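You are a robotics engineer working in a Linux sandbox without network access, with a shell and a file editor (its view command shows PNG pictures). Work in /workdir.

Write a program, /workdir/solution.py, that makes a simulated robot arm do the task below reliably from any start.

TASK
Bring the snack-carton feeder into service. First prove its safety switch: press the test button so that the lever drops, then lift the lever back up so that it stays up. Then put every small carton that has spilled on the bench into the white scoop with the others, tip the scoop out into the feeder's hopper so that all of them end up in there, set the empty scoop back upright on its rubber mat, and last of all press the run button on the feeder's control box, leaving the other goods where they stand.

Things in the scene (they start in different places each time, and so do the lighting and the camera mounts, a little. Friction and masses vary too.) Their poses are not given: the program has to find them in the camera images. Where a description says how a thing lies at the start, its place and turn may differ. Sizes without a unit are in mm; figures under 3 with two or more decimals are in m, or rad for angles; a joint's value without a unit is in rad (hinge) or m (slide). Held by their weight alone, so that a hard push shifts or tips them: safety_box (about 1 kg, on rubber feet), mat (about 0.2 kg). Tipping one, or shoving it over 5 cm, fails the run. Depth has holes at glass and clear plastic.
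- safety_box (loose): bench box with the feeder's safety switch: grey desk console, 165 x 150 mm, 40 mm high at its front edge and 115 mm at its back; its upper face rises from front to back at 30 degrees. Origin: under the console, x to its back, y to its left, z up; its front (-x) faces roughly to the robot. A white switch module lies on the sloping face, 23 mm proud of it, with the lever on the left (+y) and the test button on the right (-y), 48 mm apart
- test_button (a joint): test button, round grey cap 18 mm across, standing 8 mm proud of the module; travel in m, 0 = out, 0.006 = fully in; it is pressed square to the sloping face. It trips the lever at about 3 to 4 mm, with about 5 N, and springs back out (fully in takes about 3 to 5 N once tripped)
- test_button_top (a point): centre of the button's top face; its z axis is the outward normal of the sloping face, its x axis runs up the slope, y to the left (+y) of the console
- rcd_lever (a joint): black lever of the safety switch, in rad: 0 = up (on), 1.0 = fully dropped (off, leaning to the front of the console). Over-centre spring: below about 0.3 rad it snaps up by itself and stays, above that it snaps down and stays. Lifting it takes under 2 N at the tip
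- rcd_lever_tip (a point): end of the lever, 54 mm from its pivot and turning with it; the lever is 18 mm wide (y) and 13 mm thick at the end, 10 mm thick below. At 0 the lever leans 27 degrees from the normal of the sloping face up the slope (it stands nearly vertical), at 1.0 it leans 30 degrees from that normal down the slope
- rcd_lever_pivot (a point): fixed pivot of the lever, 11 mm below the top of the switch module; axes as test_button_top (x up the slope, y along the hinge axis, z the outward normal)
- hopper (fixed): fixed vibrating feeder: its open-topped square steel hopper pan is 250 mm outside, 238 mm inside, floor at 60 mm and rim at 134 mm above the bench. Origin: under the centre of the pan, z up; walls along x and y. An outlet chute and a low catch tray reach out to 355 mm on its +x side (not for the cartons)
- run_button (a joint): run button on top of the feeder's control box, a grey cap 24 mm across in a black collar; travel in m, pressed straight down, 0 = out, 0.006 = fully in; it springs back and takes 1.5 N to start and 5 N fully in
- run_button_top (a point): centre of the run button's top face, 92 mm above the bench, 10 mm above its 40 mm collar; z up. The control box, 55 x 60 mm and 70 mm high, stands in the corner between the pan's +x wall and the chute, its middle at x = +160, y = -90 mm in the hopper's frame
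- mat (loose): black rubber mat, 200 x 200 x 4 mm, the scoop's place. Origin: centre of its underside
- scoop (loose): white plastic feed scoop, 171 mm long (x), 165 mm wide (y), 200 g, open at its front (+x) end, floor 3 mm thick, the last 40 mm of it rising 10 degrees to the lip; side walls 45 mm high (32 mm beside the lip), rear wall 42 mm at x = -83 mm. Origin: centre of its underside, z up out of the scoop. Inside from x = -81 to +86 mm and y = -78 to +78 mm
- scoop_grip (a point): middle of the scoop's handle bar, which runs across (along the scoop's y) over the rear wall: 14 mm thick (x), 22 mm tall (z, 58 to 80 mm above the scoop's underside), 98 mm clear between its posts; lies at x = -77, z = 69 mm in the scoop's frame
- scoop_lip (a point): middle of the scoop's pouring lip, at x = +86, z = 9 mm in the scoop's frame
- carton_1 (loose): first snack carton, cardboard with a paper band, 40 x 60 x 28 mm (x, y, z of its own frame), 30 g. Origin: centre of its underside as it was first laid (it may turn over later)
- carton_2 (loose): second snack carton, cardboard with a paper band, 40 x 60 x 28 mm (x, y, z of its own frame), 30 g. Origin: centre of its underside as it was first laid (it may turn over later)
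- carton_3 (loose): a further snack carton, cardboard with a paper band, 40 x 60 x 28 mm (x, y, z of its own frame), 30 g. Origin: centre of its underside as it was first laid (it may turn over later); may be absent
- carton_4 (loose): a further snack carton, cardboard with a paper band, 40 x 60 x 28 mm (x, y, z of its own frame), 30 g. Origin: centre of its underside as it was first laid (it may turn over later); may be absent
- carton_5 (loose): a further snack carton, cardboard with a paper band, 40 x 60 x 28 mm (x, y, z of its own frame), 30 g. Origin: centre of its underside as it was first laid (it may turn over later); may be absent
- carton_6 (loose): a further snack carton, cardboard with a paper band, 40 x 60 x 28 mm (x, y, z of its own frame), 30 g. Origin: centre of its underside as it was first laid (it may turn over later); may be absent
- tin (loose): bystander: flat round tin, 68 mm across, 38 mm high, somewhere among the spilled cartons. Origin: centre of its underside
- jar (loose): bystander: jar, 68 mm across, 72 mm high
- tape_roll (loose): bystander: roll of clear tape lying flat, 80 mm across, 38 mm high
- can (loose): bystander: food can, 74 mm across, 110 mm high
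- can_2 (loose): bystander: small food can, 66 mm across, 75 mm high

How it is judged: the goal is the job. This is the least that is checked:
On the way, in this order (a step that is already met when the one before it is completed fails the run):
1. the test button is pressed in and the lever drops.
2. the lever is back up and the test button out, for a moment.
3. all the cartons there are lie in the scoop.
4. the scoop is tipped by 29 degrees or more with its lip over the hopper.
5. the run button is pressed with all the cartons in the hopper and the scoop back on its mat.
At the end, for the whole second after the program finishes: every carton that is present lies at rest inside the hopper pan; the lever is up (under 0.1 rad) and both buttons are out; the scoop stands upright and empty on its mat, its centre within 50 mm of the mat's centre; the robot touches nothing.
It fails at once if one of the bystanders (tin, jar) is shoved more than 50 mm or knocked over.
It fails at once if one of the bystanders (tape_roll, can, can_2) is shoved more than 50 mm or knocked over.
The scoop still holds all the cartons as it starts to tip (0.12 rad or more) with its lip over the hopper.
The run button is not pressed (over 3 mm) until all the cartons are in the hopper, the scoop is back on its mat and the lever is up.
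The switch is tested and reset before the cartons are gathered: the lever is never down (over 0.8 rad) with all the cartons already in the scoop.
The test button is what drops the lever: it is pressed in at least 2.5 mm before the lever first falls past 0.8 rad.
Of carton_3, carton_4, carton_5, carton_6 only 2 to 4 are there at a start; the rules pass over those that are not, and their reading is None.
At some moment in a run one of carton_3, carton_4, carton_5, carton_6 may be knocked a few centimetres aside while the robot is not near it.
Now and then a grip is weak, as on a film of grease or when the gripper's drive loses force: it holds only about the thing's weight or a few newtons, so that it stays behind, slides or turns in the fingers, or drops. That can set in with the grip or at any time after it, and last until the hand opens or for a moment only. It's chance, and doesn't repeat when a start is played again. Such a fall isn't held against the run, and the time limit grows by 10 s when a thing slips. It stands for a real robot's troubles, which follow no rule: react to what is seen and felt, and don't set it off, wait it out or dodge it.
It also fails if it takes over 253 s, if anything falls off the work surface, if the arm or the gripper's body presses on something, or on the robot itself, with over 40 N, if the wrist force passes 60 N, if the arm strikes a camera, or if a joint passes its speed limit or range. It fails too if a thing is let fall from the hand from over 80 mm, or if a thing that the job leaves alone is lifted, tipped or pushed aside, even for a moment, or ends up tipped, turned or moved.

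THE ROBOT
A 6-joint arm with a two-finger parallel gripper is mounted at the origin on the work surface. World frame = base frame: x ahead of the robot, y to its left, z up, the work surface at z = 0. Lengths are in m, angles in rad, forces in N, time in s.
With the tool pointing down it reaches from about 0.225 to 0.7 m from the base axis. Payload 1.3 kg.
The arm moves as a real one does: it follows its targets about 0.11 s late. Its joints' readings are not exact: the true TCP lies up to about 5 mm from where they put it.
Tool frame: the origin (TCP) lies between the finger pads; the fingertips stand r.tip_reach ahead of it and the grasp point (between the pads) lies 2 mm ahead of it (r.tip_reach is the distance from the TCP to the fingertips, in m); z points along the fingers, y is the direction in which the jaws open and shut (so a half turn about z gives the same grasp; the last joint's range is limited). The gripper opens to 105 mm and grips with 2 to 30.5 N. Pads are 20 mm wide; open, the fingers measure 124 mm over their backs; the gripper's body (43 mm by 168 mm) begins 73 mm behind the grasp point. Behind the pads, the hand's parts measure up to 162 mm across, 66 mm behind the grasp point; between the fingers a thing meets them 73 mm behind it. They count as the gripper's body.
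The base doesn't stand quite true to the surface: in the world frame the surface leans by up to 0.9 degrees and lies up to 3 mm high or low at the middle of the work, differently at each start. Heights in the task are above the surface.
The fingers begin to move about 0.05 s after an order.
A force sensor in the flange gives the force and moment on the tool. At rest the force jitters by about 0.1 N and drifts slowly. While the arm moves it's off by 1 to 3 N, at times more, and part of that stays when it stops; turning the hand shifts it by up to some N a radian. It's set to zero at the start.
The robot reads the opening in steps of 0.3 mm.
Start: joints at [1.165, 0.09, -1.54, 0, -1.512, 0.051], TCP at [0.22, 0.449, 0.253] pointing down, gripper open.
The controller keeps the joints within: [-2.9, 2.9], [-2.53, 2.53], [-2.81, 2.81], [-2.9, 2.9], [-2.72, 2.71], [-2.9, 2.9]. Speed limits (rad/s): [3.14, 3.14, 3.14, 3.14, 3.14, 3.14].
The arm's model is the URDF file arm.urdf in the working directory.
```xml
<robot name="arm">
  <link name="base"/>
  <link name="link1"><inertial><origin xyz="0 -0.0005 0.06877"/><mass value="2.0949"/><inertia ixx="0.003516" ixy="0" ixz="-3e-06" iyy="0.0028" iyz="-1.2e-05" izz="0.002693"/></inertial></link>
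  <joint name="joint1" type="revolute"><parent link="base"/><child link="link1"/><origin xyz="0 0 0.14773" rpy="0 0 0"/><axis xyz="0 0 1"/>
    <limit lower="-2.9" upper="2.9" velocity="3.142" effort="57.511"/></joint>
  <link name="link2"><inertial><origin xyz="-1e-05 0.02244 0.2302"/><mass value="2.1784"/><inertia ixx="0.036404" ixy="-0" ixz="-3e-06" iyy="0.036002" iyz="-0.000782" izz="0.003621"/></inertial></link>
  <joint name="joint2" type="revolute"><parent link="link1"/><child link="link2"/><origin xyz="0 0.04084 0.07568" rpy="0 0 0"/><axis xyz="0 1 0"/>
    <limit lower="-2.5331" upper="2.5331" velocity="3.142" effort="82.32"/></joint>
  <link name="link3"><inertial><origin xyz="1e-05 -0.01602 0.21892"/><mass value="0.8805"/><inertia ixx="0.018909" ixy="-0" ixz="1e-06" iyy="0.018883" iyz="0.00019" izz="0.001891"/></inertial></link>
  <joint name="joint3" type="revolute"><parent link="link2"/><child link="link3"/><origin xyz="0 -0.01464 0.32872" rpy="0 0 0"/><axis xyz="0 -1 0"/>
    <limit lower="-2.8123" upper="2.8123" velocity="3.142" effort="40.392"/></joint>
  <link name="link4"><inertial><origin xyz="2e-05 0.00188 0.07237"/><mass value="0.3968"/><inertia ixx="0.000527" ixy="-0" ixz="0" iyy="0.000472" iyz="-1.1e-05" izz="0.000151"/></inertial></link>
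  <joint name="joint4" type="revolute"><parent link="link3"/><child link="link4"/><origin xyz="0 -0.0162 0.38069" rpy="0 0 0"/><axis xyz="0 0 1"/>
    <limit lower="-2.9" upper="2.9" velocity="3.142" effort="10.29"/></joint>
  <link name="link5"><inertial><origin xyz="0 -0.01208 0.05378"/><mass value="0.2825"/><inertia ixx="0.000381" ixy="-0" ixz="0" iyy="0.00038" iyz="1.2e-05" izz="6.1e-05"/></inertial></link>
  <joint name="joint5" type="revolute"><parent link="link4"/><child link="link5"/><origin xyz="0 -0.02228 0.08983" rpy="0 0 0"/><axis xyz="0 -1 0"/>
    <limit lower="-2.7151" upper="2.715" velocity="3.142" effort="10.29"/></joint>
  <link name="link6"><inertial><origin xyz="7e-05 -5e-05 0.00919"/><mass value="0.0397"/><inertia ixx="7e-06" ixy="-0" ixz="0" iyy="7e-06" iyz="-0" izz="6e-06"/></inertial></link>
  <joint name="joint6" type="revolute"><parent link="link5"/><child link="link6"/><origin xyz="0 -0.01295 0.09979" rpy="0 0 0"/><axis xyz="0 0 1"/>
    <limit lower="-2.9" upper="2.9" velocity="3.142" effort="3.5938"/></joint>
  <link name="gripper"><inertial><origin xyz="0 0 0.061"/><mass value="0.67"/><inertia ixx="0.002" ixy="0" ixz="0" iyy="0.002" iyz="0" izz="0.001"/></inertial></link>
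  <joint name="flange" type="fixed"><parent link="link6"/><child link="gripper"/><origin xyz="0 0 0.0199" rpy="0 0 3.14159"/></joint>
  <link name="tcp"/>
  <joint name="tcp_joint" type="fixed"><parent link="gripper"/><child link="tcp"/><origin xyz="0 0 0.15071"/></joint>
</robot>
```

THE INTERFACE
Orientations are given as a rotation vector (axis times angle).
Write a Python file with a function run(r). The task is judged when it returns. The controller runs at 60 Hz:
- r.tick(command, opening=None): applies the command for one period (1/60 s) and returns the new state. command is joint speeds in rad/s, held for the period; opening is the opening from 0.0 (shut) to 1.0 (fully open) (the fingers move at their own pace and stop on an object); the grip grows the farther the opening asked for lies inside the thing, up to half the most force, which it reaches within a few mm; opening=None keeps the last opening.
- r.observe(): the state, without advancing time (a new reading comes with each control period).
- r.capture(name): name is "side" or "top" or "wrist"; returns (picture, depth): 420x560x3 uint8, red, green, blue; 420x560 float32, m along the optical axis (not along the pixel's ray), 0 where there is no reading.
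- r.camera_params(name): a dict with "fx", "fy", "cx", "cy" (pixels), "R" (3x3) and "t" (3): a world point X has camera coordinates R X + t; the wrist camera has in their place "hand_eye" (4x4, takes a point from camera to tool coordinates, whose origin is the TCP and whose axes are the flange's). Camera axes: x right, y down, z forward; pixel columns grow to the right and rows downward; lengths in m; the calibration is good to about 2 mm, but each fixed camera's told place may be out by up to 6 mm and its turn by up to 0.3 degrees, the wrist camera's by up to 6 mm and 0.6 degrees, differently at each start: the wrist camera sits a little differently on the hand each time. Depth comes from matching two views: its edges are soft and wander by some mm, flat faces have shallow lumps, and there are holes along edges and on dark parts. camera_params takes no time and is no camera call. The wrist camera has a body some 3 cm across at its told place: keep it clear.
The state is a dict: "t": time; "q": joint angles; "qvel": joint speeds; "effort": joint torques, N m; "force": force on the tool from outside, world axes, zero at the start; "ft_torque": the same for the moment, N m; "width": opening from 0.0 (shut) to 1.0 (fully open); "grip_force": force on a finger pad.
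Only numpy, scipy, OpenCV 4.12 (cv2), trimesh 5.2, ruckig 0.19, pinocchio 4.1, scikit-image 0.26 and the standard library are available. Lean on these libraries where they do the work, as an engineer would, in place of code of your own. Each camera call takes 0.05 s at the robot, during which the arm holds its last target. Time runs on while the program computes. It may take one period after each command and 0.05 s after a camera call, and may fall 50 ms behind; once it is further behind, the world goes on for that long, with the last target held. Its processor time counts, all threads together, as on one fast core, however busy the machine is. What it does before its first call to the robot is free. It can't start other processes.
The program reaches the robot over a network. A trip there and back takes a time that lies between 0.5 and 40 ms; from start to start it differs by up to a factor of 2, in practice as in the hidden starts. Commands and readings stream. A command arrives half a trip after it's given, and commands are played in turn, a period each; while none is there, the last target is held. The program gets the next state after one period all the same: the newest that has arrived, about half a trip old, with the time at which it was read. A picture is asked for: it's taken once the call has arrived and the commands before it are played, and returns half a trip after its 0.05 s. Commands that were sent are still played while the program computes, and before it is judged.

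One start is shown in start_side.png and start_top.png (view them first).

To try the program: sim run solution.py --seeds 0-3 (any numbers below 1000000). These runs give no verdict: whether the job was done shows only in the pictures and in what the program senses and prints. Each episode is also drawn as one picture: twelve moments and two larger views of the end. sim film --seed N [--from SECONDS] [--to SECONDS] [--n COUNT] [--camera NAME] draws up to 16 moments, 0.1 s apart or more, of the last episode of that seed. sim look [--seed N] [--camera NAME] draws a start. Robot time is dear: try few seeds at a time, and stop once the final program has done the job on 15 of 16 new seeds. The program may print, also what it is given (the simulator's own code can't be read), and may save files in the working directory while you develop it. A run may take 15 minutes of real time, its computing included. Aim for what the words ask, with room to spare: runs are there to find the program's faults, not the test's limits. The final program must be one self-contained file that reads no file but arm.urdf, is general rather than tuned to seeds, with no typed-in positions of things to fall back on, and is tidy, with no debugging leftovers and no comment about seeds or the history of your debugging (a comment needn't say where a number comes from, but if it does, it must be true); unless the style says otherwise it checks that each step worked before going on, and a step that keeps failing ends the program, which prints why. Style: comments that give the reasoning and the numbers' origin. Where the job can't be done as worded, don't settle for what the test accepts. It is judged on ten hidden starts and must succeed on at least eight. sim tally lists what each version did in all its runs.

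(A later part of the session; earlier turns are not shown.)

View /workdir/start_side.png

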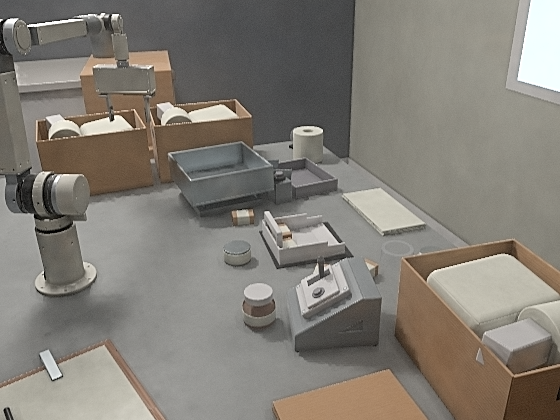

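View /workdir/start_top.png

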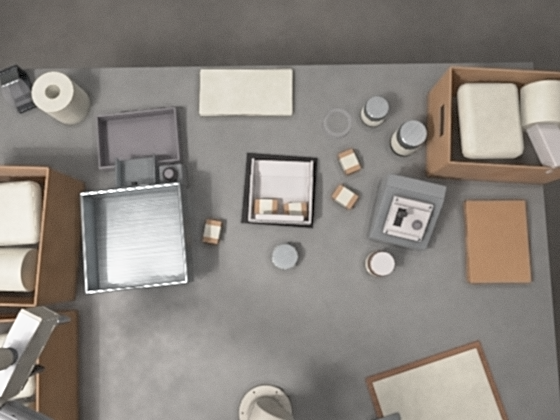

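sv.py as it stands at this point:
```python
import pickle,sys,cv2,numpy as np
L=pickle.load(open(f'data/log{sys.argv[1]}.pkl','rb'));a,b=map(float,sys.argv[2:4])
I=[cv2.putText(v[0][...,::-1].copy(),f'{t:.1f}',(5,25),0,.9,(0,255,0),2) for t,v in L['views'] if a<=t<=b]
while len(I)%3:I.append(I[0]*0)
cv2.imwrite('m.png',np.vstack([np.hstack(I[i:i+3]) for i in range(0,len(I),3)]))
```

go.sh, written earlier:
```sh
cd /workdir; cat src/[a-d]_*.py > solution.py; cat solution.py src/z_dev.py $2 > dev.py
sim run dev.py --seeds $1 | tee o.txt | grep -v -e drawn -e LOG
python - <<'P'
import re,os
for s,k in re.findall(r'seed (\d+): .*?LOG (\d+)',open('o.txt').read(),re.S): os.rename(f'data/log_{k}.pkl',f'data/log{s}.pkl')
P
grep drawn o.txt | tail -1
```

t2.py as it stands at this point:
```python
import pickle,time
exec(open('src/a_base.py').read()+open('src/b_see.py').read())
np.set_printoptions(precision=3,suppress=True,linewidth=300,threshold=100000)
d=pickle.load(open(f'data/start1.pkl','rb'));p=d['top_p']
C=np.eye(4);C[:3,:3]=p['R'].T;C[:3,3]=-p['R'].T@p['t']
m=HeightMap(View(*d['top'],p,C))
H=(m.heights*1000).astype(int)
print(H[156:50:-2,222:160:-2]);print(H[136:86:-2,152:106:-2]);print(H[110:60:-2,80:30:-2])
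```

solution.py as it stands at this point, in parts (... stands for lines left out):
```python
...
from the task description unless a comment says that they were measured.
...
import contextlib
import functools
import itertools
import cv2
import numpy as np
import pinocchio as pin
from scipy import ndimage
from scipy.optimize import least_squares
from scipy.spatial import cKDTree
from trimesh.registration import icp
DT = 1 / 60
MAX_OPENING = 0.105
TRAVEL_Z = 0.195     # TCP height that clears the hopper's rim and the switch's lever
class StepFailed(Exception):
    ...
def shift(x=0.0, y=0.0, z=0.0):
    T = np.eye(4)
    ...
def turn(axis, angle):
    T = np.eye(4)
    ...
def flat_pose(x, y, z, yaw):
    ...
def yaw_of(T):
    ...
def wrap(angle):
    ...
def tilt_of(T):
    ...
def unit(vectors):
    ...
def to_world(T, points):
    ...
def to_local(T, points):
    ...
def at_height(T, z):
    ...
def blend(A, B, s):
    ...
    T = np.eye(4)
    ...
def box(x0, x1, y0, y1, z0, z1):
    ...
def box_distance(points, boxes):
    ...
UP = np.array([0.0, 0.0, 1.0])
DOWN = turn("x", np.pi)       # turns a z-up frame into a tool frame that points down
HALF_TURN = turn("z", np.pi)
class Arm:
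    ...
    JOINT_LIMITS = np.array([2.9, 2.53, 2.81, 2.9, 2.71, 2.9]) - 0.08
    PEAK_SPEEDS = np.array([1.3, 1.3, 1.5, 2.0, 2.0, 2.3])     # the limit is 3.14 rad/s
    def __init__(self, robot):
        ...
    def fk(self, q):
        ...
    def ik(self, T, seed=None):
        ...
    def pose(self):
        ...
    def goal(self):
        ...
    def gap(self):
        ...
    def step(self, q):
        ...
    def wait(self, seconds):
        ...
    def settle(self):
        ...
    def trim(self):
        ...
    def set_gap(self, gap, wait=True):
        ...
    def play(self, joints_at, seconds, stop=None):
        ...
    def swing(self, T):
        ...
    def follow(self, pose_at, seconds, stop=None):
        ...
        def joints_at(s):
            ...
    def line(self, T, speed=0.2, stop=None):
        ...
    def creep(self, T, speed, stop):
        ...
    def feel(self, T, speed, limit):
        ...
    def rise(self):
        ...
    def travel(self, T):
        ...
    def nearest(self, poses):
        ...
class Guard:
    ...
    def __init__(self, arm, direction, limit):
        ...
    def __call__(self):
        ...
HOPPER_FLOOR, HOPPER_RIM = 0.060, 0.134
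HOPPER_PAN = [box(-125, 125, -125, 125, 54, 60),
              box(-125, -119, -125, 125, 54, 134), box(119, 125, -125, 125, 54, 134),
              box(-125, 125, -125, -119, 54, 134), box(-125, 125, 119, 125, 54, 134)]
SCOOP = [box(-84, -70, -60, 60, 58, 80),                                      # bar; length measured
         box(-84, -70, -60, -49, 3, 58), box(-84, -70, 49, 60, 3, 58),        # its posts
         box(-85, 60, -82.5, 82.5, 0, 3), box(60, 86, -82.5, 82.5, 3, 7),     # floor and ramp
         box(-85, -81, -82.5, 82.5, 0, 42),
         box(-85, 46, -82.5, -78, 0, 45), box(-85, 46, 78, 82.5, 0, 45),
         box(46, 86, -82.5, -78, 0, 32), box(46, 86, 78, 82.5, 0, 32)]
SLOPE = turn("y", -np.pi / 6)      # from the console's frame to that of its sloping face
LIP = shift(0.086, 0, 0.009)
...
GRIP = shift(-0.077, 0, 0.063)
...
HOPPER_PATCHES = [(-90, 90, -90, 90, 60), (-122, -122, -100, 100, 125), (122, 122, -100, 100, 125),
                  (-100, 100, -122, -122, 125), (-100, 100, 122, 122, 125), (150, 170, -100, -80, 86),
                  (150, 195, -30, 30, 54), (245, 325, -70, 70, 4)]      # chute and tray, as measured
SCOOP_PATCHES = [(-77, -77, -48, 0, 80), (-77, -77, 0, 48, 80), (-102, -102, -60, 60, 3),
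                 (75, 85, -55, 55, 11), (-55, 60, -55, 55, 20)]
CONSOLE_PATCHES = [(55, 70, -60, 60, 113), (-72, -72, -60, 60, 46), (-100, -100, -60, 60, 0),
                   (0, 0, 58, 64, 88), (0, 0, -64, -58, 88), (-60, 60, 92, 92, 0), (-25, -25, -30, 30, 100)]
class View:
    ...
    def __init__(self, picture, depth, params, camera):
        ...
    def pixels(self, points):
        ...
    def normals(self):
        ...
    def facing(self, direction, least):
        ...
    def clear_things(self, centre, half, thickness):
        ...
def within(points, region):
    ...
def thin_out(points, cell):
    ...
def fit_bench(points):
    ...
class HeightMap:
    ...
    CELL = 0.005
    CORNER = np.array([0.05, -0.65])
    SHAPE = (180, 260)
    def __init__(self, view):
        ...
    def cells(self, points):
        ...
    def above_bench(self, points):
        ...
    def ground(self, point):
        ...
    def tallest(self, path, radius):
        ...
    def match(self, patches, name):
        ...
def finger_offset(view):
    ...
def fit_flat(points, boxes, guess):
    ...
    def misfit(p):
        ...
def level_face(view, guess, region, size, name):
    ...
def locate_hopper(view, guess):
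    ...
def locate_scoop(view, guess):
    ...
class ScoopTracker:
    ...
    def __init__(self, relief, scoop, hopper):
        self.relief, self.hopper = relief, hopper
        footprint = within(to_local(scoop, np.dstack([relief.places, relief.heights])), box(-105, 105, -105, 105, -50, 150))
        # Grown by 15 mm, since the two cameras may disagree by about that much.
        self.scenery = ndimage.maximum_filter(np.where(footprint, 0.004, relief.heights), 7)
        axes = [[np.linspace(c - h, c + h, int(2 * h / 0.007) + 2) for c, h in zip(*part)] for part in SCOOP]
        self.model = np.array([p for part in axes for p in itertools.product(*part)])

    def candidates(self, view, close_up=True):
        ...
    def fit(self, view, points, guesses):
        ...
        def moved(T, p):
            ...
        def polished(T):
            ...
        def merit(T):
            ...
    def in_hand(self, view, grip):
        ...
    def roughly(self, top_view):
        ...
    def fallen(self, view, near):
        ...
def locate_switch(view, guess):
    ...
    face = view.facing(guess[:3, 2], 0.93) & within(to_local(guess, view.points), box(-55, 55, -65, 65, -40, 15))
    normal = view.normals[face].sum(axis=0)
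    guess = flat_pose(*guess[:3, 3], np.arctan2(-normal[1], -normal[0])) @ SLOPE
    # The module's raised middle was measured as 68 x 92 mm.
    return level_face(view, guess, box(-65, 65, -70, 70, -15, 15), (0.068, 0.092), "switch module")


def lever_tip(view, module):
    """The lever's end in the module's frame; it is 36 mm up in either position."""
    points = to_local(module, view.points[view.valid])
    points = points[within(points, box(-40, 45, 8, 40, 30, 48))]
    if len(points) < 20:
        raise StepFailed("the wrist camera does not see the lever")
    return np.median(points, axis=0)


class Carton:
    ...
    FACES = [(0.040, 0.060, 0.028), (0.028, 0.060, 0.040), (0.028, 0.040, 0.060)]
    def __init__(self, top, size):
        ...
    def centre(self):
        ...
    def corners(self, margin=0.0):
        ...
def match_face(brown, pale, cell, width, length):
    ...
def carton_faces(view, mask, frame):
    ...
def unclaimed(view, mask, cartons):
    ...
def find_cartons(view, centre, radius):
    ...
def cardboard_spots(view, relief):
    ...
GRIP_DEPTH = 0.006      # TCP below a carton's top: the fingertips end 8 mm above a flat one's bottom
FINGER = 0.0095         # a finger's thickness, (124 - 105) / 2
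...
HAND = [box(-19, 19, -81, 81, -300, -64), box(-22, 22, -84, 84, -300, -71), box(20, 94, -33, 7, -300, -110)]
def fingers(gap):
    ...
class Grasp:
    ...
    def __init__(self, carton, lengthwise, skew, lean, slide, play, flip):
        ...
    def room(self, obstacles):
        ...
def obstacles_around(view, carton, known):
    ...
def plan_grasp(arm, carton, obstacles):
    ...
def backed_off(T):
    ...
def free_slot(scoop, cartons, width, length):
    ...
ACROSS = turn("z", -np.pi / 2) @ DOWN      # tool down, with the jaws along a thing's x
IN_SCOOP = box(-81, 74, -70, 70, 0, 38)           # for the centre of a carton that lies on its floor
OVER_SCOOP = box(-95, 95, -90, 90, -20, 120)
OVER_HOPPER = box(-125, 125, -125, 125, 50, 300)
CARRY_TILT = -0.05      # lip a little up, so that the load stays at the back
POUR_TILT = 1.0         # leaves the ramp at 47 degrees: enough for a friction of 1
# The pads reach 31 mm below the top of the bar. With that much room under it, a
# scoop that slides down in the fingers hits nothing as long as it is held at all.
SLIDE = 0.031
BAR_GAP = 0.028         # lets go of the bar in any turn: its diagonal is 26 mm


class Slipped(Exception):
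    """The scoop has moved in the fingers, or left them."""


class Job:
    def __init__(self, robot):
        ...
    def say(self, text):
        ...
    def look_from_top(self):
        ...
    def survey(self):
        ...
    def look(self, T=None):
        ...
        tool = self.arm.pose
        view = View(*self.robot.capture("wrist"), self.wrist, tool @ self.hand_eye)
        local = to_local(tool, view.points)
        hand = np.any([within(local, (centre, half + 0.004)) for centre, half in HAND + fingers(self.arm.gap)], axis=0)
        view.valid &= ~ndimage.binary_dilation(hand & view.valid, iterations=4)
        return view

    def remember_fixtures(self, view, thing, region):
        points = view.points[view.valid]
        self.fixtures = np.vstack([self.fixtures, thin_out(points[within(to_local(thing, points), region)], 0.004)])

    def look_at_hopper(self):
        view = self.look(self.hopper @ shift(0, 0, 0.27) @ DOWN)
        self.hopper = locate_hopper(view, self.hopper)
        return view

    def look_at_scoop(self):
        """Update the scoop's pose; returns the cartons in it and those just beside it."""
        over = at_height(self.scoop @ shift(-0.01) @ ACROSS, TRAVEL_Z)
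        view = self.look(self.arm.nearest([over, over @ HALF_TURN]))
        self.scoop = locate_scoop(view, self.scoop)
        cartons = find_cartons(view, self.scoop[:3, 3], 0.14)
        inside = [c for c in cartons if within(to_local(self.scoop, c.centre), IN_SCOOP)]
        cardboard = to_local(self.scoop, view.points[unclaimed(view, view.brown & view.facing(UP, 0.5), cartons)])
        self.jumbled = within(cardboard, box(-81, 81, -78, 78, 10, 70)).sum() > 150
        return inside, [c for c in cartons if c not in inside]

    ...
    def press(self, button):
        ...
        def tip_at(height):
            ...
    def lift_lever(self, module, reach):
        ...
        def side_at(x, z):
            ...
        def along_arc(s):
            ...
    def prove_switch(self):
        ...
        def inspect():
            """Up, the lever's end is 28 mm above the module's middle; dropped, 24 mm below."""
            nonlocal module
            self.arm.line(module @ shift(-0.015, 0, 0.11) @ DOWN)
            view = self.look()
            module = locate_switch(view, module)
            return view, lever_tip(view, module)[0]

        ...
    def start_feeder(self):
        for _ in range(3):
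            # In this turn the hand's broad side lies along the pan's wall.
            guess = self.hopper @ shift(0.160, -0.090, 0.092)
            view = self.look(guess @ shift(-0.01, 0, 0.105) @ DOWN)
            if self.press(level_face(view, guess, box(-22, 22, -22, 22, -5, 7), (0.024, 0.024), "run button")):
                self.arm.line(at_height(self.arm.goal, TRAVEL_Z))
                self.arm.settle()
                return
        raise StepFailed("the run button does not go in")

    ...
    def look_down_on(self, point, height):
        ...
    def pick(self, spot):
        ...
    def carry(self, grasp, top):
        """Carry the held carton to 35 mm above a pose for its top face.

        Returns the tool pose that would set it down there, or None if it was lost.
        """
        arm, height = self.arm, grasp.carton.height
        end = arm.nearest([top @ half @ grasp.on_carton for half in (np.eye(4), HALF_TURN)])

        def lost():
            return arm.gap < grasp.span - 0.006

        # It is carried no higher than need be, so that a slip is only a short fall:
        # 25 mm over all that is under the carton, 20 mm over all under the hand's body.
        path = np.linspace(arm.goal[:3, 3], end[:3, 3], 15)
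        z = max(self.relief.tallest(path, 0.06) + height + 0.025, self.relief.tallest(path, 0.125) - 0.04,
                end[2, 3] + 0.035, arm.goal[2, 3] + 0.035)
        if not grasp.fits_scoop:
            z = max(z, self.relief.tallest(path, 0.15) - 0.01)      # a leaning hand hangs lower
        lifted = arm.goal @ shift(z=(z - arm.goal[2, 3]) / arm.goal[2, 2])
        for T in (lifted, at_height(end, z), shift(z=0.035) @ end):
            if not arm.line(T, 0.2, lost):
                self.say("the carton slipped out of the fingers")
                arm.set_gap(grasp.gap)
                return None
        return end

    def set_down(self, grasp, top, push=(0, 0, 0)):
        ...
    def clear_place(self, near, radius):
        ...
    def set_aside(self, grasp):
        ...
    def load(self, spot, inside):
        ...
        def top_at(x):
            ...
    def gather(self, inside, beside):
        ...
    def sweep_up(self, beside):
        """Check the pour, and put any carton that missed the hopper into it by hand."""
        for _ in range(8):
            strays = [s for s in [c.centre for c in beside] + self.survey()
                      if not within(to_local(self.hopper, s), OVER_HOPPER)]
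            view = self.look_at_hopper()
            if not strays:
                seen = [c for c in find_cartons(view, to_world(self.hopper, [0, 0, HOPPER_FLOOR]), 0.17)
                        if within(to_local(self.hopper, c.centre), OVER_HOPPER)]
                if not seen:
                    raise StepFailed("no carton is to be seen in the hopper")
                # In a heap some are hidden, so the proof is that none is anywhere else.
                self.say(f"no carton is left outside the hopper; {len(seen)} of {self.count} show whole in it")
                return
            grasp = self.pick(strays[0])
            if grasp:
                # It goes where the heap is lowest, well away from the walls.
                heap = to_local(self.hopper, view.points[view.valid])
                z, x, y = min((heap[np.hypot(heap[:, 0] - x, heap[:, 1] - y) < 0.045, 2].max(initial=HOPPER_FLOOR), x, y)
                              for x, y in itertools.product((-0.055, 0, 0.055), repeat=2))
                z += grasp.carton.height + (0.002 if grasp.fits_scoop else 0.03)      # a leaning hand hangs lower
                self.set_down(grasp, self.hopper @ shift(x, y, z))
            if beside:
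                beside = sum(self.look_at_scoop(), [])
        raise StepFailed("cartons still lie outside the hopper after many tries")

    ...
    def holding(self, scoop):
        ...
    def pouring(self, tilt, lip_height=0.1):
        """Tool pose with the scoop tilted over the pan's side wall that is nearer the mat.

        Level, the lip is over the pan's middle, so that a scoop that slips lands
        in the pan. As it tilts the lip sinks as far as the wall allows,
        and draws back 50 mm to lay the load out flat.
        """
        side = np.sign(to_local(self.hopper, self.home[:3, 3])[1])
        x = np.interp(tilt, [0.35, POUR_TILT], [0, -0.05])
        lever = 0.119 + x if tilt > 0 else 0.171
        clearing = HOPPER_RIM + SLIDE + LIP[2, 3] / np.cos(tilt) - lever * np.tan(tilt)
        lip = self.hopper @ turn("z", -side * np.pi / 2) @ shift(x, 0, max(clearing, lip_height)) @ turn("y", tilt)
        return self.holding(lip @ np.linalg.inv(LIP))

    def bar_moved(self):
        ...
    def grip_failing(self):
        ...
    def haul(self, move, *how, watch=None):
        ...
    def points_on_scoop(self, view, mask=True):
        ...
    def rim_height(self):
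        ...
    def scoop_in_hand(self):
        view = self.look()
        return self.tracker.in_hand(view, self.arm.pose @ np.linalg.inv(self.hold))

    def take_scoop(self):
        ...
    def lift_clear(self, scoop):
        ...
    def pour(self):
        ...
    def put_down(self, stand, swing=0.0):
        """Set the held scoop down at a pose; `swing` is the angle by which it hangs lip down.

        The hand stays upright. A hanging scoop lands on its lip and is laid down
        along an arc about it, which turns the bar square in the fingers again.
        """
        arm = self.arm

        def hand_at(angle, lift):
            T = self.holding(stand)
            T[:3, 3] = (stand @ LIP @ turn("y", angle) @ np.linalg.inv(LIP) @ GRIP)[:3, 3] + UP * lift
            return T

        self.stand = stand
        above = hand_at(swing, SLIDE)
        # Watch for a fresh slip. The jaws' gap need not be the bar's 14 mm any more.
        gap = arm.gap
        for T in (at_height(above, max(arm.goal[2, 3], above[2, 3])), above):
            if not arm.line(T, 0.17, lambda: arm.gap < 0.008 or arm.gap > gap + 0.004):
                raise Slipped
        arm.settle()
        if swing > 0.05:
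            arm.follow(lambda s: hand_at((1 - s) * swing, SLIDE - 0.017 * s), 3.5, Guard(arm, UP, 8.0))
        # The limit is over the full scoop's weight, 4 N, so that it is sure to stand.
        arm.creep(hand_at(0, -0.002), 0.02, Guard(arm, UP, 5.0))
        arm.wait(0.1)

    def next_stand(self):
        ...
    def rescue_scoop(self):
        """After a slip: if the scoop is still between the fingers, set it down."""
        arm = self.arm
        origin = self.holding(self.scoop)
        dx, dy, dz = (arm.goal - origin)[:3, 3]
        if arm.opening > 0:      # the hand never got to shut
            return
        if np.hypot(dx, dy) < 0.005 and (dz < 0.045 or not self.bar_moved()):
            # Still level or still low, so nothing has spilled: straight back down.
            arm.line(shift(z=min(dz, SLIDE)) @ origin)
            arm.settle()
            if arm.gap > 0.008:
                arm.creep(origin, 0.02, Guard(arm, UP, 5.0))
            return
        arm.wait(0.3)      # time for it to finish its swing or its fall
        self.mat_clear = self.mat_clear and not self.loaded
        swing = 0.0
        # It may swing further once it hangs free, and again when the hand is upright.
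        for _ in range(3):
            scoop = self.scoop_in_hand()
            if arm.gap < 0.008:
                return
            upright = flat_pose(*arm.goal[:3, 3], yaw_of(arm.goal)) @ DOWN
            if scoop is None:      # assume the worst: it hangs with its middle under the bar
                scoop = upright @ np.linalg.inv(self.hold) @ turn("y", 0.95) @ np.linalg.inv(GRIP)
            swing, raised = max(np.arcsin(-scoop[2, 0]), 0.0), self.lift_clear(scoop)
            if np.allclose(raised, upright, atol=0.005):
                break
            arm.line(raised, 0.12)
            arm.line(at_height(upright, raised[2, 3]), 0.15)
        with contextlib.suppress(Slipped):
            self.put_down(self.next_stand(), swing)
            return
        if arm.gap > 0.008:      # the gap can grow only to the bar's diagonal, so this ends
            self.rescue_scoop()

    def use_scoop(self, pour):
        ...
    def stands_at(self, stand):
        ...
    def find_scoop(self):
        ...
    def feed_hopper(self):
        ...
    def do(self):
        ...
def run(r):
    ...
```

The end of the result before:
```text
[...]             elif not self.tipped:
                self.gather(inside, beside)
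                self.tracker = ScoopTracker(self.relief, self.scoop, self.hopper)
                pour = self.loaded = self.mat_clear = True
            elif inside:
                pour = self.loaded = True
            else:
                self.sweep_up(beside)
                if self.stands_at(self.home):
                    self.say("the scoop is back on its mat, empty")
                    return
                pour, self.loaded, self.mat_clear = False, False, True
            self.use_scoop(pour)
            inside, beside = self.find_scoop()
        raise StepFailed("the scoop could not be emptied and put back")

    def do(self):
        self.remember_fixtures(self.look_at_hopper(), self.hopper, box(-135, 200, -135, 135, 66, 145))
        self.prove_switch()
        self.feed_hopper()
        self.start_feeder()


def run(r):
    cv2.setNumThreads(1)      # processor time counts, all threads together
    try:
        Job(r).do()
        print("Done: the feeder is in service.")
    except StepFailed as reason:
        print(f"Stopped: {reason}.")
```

```bash
cd /workdir; python - <<'E'
def rep(a,b):
    global s
    assert a in s,a
    s=s.replace(a,b)
s=open('src/b_see.py').read()
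rep('''        footprint = within(to_local(scoop, np.dstack([relief.places, relief.heights])), box''','''        surface = np.dstack([relief.places, relief.heights])
        footprint = within(to_local(scoop, surface), box''')
open('src/b_see.py','w').write(s)
s=open('src/d_job.py').read()
rep('''    def remember_fixtures(''','''    def measure(self, locate, guess, T=None):
        """Locate a thing in a wrist view, with up to three pictures. Returns its pose and the view."""
        view = self.look(T)
        for _ in range(2):
            with contextlib.suppress(StepFailed):
                return locate(view, guess), view
            self.arm.line(self.arm.goal @ shift(-0.005, 0, -0.008))      # the depth's flaws go with the viewpoint
            view = self.look()
        return locate(view, guess), view

    def remember_fixtures(''')
rep("      # the depth's flaws go with the viewpoint","      # try a slightly different viewpoint")
rep('''        view = self.look(self.hopper @ shift(0, 0, 0.27) @ DOWN)
        self.hopper = locate_hopper(view, self.hopper)
''','''        self.hopper, view = self.measure(locate_hopper, self.hopper, self.hopper @ shift(z=0.27) @ DOWN)
''')
rep('''        view = self.look(self.arm.nearest([over, over @ HALF_TURN]))
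        self.scoop = locate_scoop(view, self.scoop)
''','''        self.scoop, view = self.measure(locate_scoop, self.scoop, self.arm.nearest([over, over @ HALF_TURN]))
''')
rep('''            view = self.look()
            module = locate_switch(view, module)
''','''            module, view = self.measure(locate_switch, module)
''')
rep('''            view = self.look(guess @ shift(-0.01, 0, 0.105) @ DOWN)
            if self.press(level_face(view, guess, box(-22, 22, -22, 22, -5, 7), (0.024, 0.024), "run button")):''','''            button, _ = self.measure(locate_run_button, guess, guess @ shift(-0.01, 0, 0.105) @ DOWN)
            if self.press(button):''')
rep('''        z = max(self.relief.tallest(path, 0.06) + height + 0.025, self.relief.tallest(path, 0.125) - 0.04,
                end[2, 3] + 0.035, arm.goal[2, 3] + 0.035)
        if not grasp.fits_scoop:
            z = max(z, self.relief.tallest(path, 0.15) - 0.01)      # a leaning hand hangs lower
''','''        under = max(self.relief.tallest(path, 0.06), 0.049)      # the map misses the scoop's thin walls
        z = max(under + 0.025 + height - GRIP_DEPTH, self.relief.tallest(path, 0.125) + 0.020 - 0.064)
        if not grasp.fits_scoop:
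            z = max(z, self.relief.tallest(path, 0.15) - 0.01)      # a leaning hand hangs lower
        z = max(z + self.relief.ground(path[-1])[2], end[2, 3] + 0.035, arm.goal[2, 3] + 0.035)
''')
rep("        lever = 0.119 + x if tilt > 0 else 0.171\n","        # Lip down, the tight place is over the wall; lip up, it is the scoop's rear end.\n        behind = 0.119 + x if tilt > 0 else 0.171\n");rep("- lever * np.tan","- behind * np.tan")
rep('''                z, x, y = min((heap[np.hypot(heap[:, 0] - x, heap[:, 1] - y) < 0.045, 2].max(initial=HOPPER_FLOOR), x, y)''','''                z, x, y = min((heap[np.hypot(*(heap[:, :2] - [x, y]).T) < 0.045, 2].max(initial=HOPPER_FLOOR), x, y)''')
rep('''        if arm.opening > 0:      # the hand never got to shut
            return
''','')
rep("BAR_GAP = 0.028 ","EMPTY_GAP = 0.008       # jaws nearer than this do not hold the 14 mm bar\nBAR_GAP = 0.028 ")
s=s.replace("gap < 0.008","gap < EMPTY_GAP").replace("gap > 0.008","gap > EMPTY_GAP")
rep('''        in the pan. As it tilts the lip sinks as far as the wall allows,
        and draws back 50 mm to lay the load out flat.''','''        in the pan. As it tilts, the lip sinks as far as the wall allows and draws
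        back 50 mm, to lay the load out flat.''')
open('src/d_job.py','w').write(s)
s=open('src/b_see.py').read()
rep('''def lever_tip(''','''def locate_run_button(view, guess):
    cap = level_face(view, guess, box(-22, 22, -22, 22, -5, 7), (0.024, 0.024), "run button")
    return flat_pose(*cap[:3, 3], yaw_of(guess))      # a round cap has no turn of its own


def lever_tip(''')
open('src/b_see.py','w').write(s)
E
cat src/[a-d]_*.py > solution.py; time sim run solution.py --seeds 100-107 | tee f1.txt
```

```text
seed 100: ran (114.77 s, 4.66 s of it while the program computed)
  peaks (forces smoothed over 0.04 s; joint_speed as a share of its limit): {'wrist_N': 12.01, 'joint_speed': 0.73}
  printed:
      10.0 s  pressed 7.7 mm deep with 8.4 N
      10.6 s  the lever has dropped
      16.9 s  the lever is up again
      34.2 s  3 cartons are in the scoop
      46.9 s  4 cartons are in the scoop
      60.9 s  5 cartons are in the scoop
      74.0 s  6 cartons are in the scoop
     104.7 s  no carton is left outside the hopper; 6 of 6 show whole in it
     104.7 s  the scoop is back on its mat, empty
     112.8 s  pressed 6.7 mm deep with 8.8 N
    Done: the feeder is in service.
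seed 101: ran (114.65 s, 4.45 s of it while the program computed)
  peaks (forces smoothed over 0.04 s; joint_speed as a share of its limit): {'wrist_N': 11.92, 'joint_speed': 0.72}
  printed:
      10.5 s  pressed 6.9 mm deep with 10.7 N
      11.1 s  the lever has dropped
      17.5 s  the lever is up again
      35.0 s  3 cartons are in the scoop
      47.8 s  4 cartons are in the scoop
      60.6 s  5 cartons are in the scoop
      74.3 s  6 cartons are in the scoop
     105.1 s  no carton is left outside the hopper; 6 of 6 show whole in it
     105.1 s  the scoop is back on its mat, empty
     112.7 s  pressed 6.5 mm deep with 8.9 N
    Done: the feeder is in service.
seed 102: ran (137.72 s, 4.59 s of it while the program computed)
  peaks (forces smoothed over 0.04 s; joint_speed as a share of its limit): {'wrist_N': 9.8, 'joint_speed': 0.72}
  printed:
      10.3 s  pressed 6.7 mm deep with 7.9 N
      10.9 s  the lever has dropped
      17.2 s  the lever is up again
      34.6 s  3 cartons are in the scoop
      40.9 s  moving a carton into the open, to take it afresh
      59.2 s  4 cartons are in the scoop
      72.3 s  5 cartons are in the scoop
      79.0 s  moving a carton into the open, to take it afresh
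      98.2 s  6 cartons are in the scoop
     128.5 s  no carton is left outside the hopper; 6 of 6 show whole in it
     128.5 s  the scoop is back on its mat, empty
     135.8 s  pressed 5.6 mm deep with 9.1 N
    Done: the feeder is in service.
seed 103: ran (97.65 s, 2.66 s of it while the program computed)
  peaks (forces smoothed over 0.04 s; joint_speed as a share of its limit): {'wrist_N': 10.13, 'joint_speed': 0.71}
  printed:
      10.7 s  pressed 6.7 mm deep with 8.2 N
      11.4 s  the lever has dropped
      17.8 s  the lever is up again
      29.1 s  the carton slipped out of the fingers
      31.4 s  2 cartons are in the scoop
      47.4 s  3 cartons are in the scoop
      59.6 s  4 cartons are in the scoop
      88.5 s  no carton is left outside the hopper; 4 of 4 show whole in it
      88.5 s  the scoop is back on its mat, empty
      95.7 s  pressed 6.0 mm deep with 9.0 N
    Done: the feeder is in service.
seed 104: ran (135.19 s, 4.94 s of it while the program computed)
  peaks (forces smoothed over 0.04 s; joint_speed as a share of its limit): {'wrist_N': 11.18, 'joint_speed': 0.72}
  printed:
      10.7 s  pressed 9.7 mm deep with 7.7 N
      11.3 s  the lever has dropped
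      17.6 s  the lever is up again
      28.9 s  the carton slipped out of the fingers
      31.5 s  2 cartons are in the scoop
      46.6 s  3 cartons are in the scoop
      59.2 s  4 cartons are in the scoop
      65.5 s  moving a carton into the open, to take it afresh
      84.6 s  5 cartons are in the scoop
      92.9 s  the grip on the scoop is not holding
     126.0 s  no carton is left outside the hopper; 5 of 5 show whole in it
     126.0 s  the scoop is back on its mat, empty
     133.3 s  pressed 7.5 mm deep with 8.7 N
    Done: the feeder is in service.
seed 105: ran (95.97 s, 2.67 s of it while the program computed)
  peaks (forces smoothed over 0.04 s; joint_speed as a share of its limit): {'wrist_N': 10.34, 'joint_speed': 0.72}
  printed:
      10.2 s  pressed 8.4 mm deep with 8.1 N
      10.8 s  the lever has dropped
      17.3 s  the lever is up again
      27.1 s  moving a carton into the open, to take it afresh
      43.7 s  3 cartons are in the scoop
      57.1 s  4 cartons are in the scoop
      86.8 s  no carton is left outside the hopper; 4 of 4 show whole in it
      86.8 s  the scoop is back on its mat, empty
      94.1 s  pressed 7.6 mm deep with 9.0 N
    Done: the feeder is in service.
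seed 106: ran (89.16 s, 3.08 s of it while the program computed)
  peaks (forces smoothed over 0.04 s; joint_speed as a share of its limit): {'wrist_N': 9.65, 'joint_speed': 0.73}
  printed:
      10.3 s  pressed 7.8 mm deep with 8.1 N
      10.9 s  the lever has dropped
      17.3 s  the lever is up again
      34.0 s  3 cartons are in the scoop
      48.2 s  4 cartons are in the scoop
      79.8 s  no carton is left outside the hopper; 4 of 4 show whole in it
      79.8 s  the scoop is back on its mat, empty
      87.3 s  pressed 7.0 mm deep with 8.9 N
    Done: the feeder is in service.
seed 107: ran (111.87 s, 3.54 s of it while the program computed)
  peaks (forces smoothed over 0.04 s; joint_speed as a share of its limit): {'wrist_N': 17.65, 'joint_speed': 0.72}
  printed:
      10.5 s  pressed 5.8 mm deep with 9.1 N
      11.2 s  the lever has dropped
      17.6 s  the lever is up again
      35.2 s  3 cartons are in the scoop
      47.6 s  4 cartons are in the scoop
      54.1 s  moving a carton into the open, to take it afresh
      72.5 s  5 cartons are in the scoop
     102.4 s  no carton is left outside the hopper; 5 of 5 show whole in it
     102.4 s  the scoop is back on its mat, empty
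     109.9 s  pressed 5.5 mm deep with 8.9 N
    Done: the feeder is in service.
seed 100 drawn, picture: /workdir/pics/film_67_100.png
seed 101 drawn, picture: /workdir/pics/film_67_101.png
seed 102 drawn, picture: /workdir/pics/film_67_102.png
seed 103 drawn, picture: /workdir/pics/film_67_103.png
seed 104 drawn, picture: /workdir/pics/film_67_104.png
seed 105 drawn, picture: /workdir/pics/film_67_105.png
seed 106 drawn, picture: /workdir/pics/film_67_106.png
seed 107 drawn, picture: /workdir/pics/film_67_107.png
8 run

real	4m39.162s
user	0m0.033s
sys	0m0.012s
```

```bash
cd /workdir; cat > cmp.py <<'E'
import sys,subprocess,re,cv2,numpy as np
t=open(sys.argv[1]).read();rows=[]
for s,p in re.findall(r'seed (\d+) drawn, picture: (\S+)',t):
    a=cv2.imread(subprocess.check_output(f'sim look --seed {s} --camera top',shell=True,text=True).split()[-1])
    f=cv2.imread(p);b=cv2.resize(f[-450:,600:],(560,420),interpolation=cv2.INTER_AREA)
    rows.append(np.hstack([cv2.putText(a[70:340,50:490].copy(),s,(5,260),0,.7,(0,255,0),2),b[70:340,50:490]]))
cv2.imwrite('m.png',np.vstack([np.hstack(rows[i:i+2]) for i in range(0,len(rows),2)]))
E
python cmp.py f1.txt; bash go.sh 107 | head -3; cat > pk.py <<'E'
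import pickle,numpy as np,sys
from scipy.ndimage import median_filter,label,find_objects
L=pickle.load(open(f'/workdir/data/log{sys.argv[1]}.pkl','rb'));F=np.array([s['force'] for s,o in L['ticks']]);t=np.array([s['t'] for s,o in L['ticks']])
D=F-median_filter(F,(121,1));n=np.linalg.norm(D,axis=1)
for s, in find_objects(label(n>4.5)[0]): i=s.start+n[s].argmax();print(round(t[i],2),s.stop-s.start,D[i].round(1))
E
python pk.py 107; tail -22 o.txt
```

View /workdir/m.png

```text
seed 107: ran (139.37 s, 5.19 s of it while the program computed)
  peaks (forces smoothed over 0.04 s; joint_speed as a share of its limit): {'wrist_N': 19.62, 'joint_speed': 0.72}
  printed:
9.72 27 [-6.4  2.3  6.7]
14.25 1 [-4.7 -0.4  0.7]
20.91 1 [-0.4  3.6  2.8]
58.3 8 [-5.7  1.1 18.6]
73.0 7 [-5.5 -2.2 21.9]
84.25 1 [0.7 0.  4.5]
123.83 9 [-4.3 -0.   7. ]
136.4 29 [-3.9 -0.8  6.6]
136.62 4 [5.1 2.4 1. ]
      34.7 s  3 cartons are in the scoop
        grasp [0.4414 0.0741 0.0107] 0.04 0.06 [ 1.03    0.04    0.0097 -1.    ]
      47.4 s  4 cartons are in the scoop
        grasp [0.6152 0.0115 0.0167] 0.04 0.06 [ 0.4     0.04    0.0142 -1.    ]
      54.0 s  moving a carton into the open, to take it afresh
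      61.0 s  3 cartons are in the scoop
        grasp [0.3931 0.1651 0.0104] 0.04 0.06 [ 4.8154  0.06    0.0119 -0.9659]
      69.0 s  moving a carton into the open, to take it afresh
        grasp [0.3447 0.0591 0.0115] 0.04 0.06 [ 0.4     0.04    0.0348 -1.    ]
      86.4 s  4 cartons are in the scoop
        grasp [ 0.3947 -0.0359  0.0115] 0.04 0.06 [ 0.4     0.04    0.0285 -1.    ]
      99.7 s  5 cartons are in the scoop
        rim 1741 0.047
        rim 1722 0.0441
        left 0
     129.7 s  no carton is left outside the hopper; 5 of 5 show whole in it
     129.7 s  the scoop is back on its mat, empty
     137.2 s  pressed 5.5 mm deep with 8.9 N
    Done: the feeder is in service.
    LOG 59031
seed 107 drawn, picture: /workdir/pics/film_68_107.png
1 run
```

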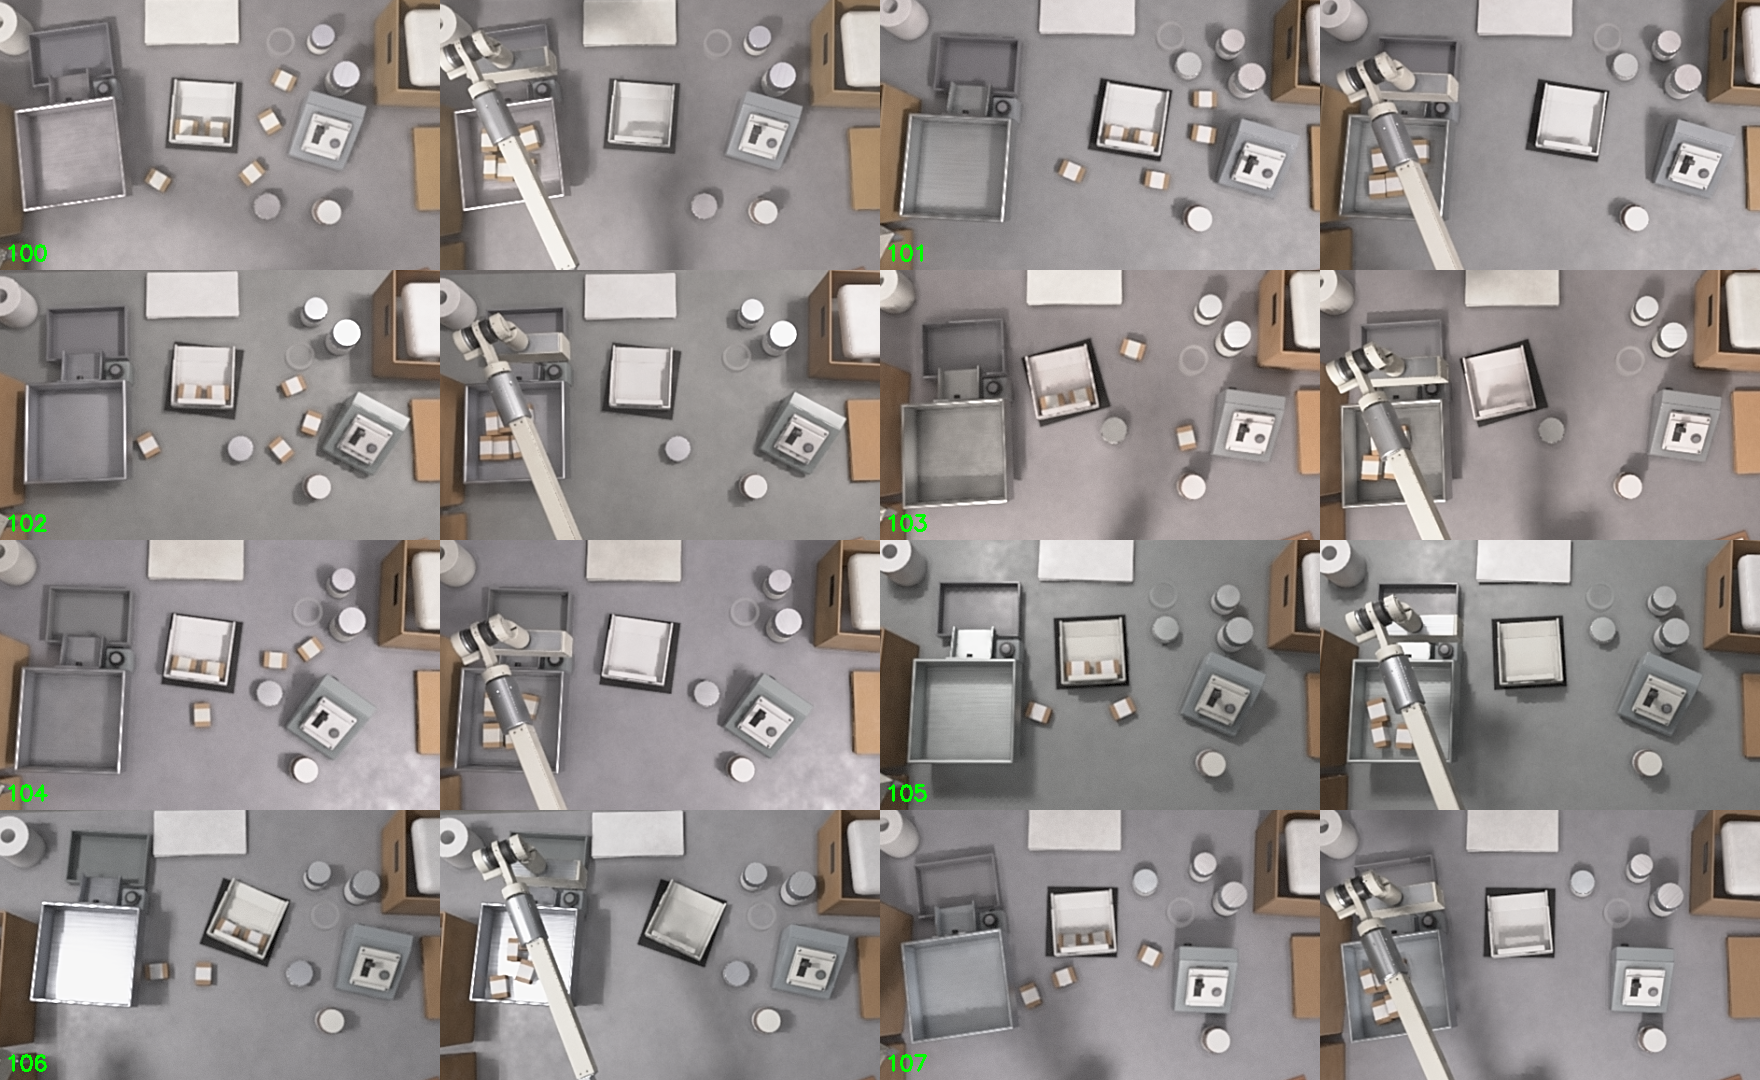

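```bash
cd /workdir; python sv.py 107 19 48; cat > t8.py <<'E'
import pickle
exec(open('solution.py').read())
np.set_printoptions(precision=1,suppress=True)
L=pickle.load(open('data/log107.pkl','rb'));S=HeightMap(View(*L['views'][1][1])).match(SCOOP_PATCHES,'')
for t in (20,34.7,47.4,86.4,99.7):
    v=View(*min(L['views'],key=lambda v:abs(v[0]-t))[1]);S=locate_scoop(v,S);C=find_cartons(v,S[:3,3],.1)
    print(t,S[:3,3]*1000,free_slot(S,C,.04,.06))
    for c in C:o=to_local(S,c.corners())*1000;print('  ',o.min(0),o.max(0))
E
python t8.py
```

View /workdir/m.png

```text
20 [588.3  23.7   0.9] (np.float64(0.00480766530518619), np.float64(0.00480766530518619), -0.037)
   [-70.   10.    2.5] [-27.8  71.4  30.5]
   [-72.7 -72.    2.6] [-28.7  -9.4  30.6]
34.7 [587.8  23.3   0.8] (np.float64(0.005276057382539985), np.float64(0.0047006326725645125), 0.037)
   [-69.4   8.9   2.5] [-28.2  69.7  30.5]
   [-18.  -67.3   1.9] [23.9 -6.  29.9]
   [-69.  -75.1   2.6] [-21.2 -10.2  30.6]
47.4 [587.   21.5   0. ] None
   [-66.9 -73.4   3.3] [-21.2  -9.8  31.3]
   [  3.1 -47.2   3. ] [48.7 16.4 31. ]
   [-19.7  12.7   2.3] [28.8 78.  30.3]
   [-64.1   9.5   2.5] [-20.5  71.8  30.5]
86.4 [585.7  23.5   0.8] (np.float64(0.059968309390798405), np.float64(0.05260715374648364), 0.037)
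   [-20.2  11.5   1.8] [26.5 75.7 29.8]
   [-65.3   9.9   2.4] [-22.8  71.5  30.4]
   [-10.8 -68.7   1.8] [29.9 -8.3 29.8]
   [-68.2 -74.    2.5] [-21.6  -9.8  30.5]
99.7 [587.   21.    0.1] (np.float64(0.06328533433493677), np.float64(0.05015871168421329), -0.037)
   [-66.7 -73.9   3.2] [-20.4  -9.8  31.2]
   [-10.5 -69.4   3.1] [29.8 -9.2 31.1]
   [28.5  8.9  4.1] [68.8 69.2 32.1]
   [-63.4  11.9   2.3] [-20.6  73.7  30.3]
   [-21.8  14.7   2.2] [18.6 74.9 30.2]
```

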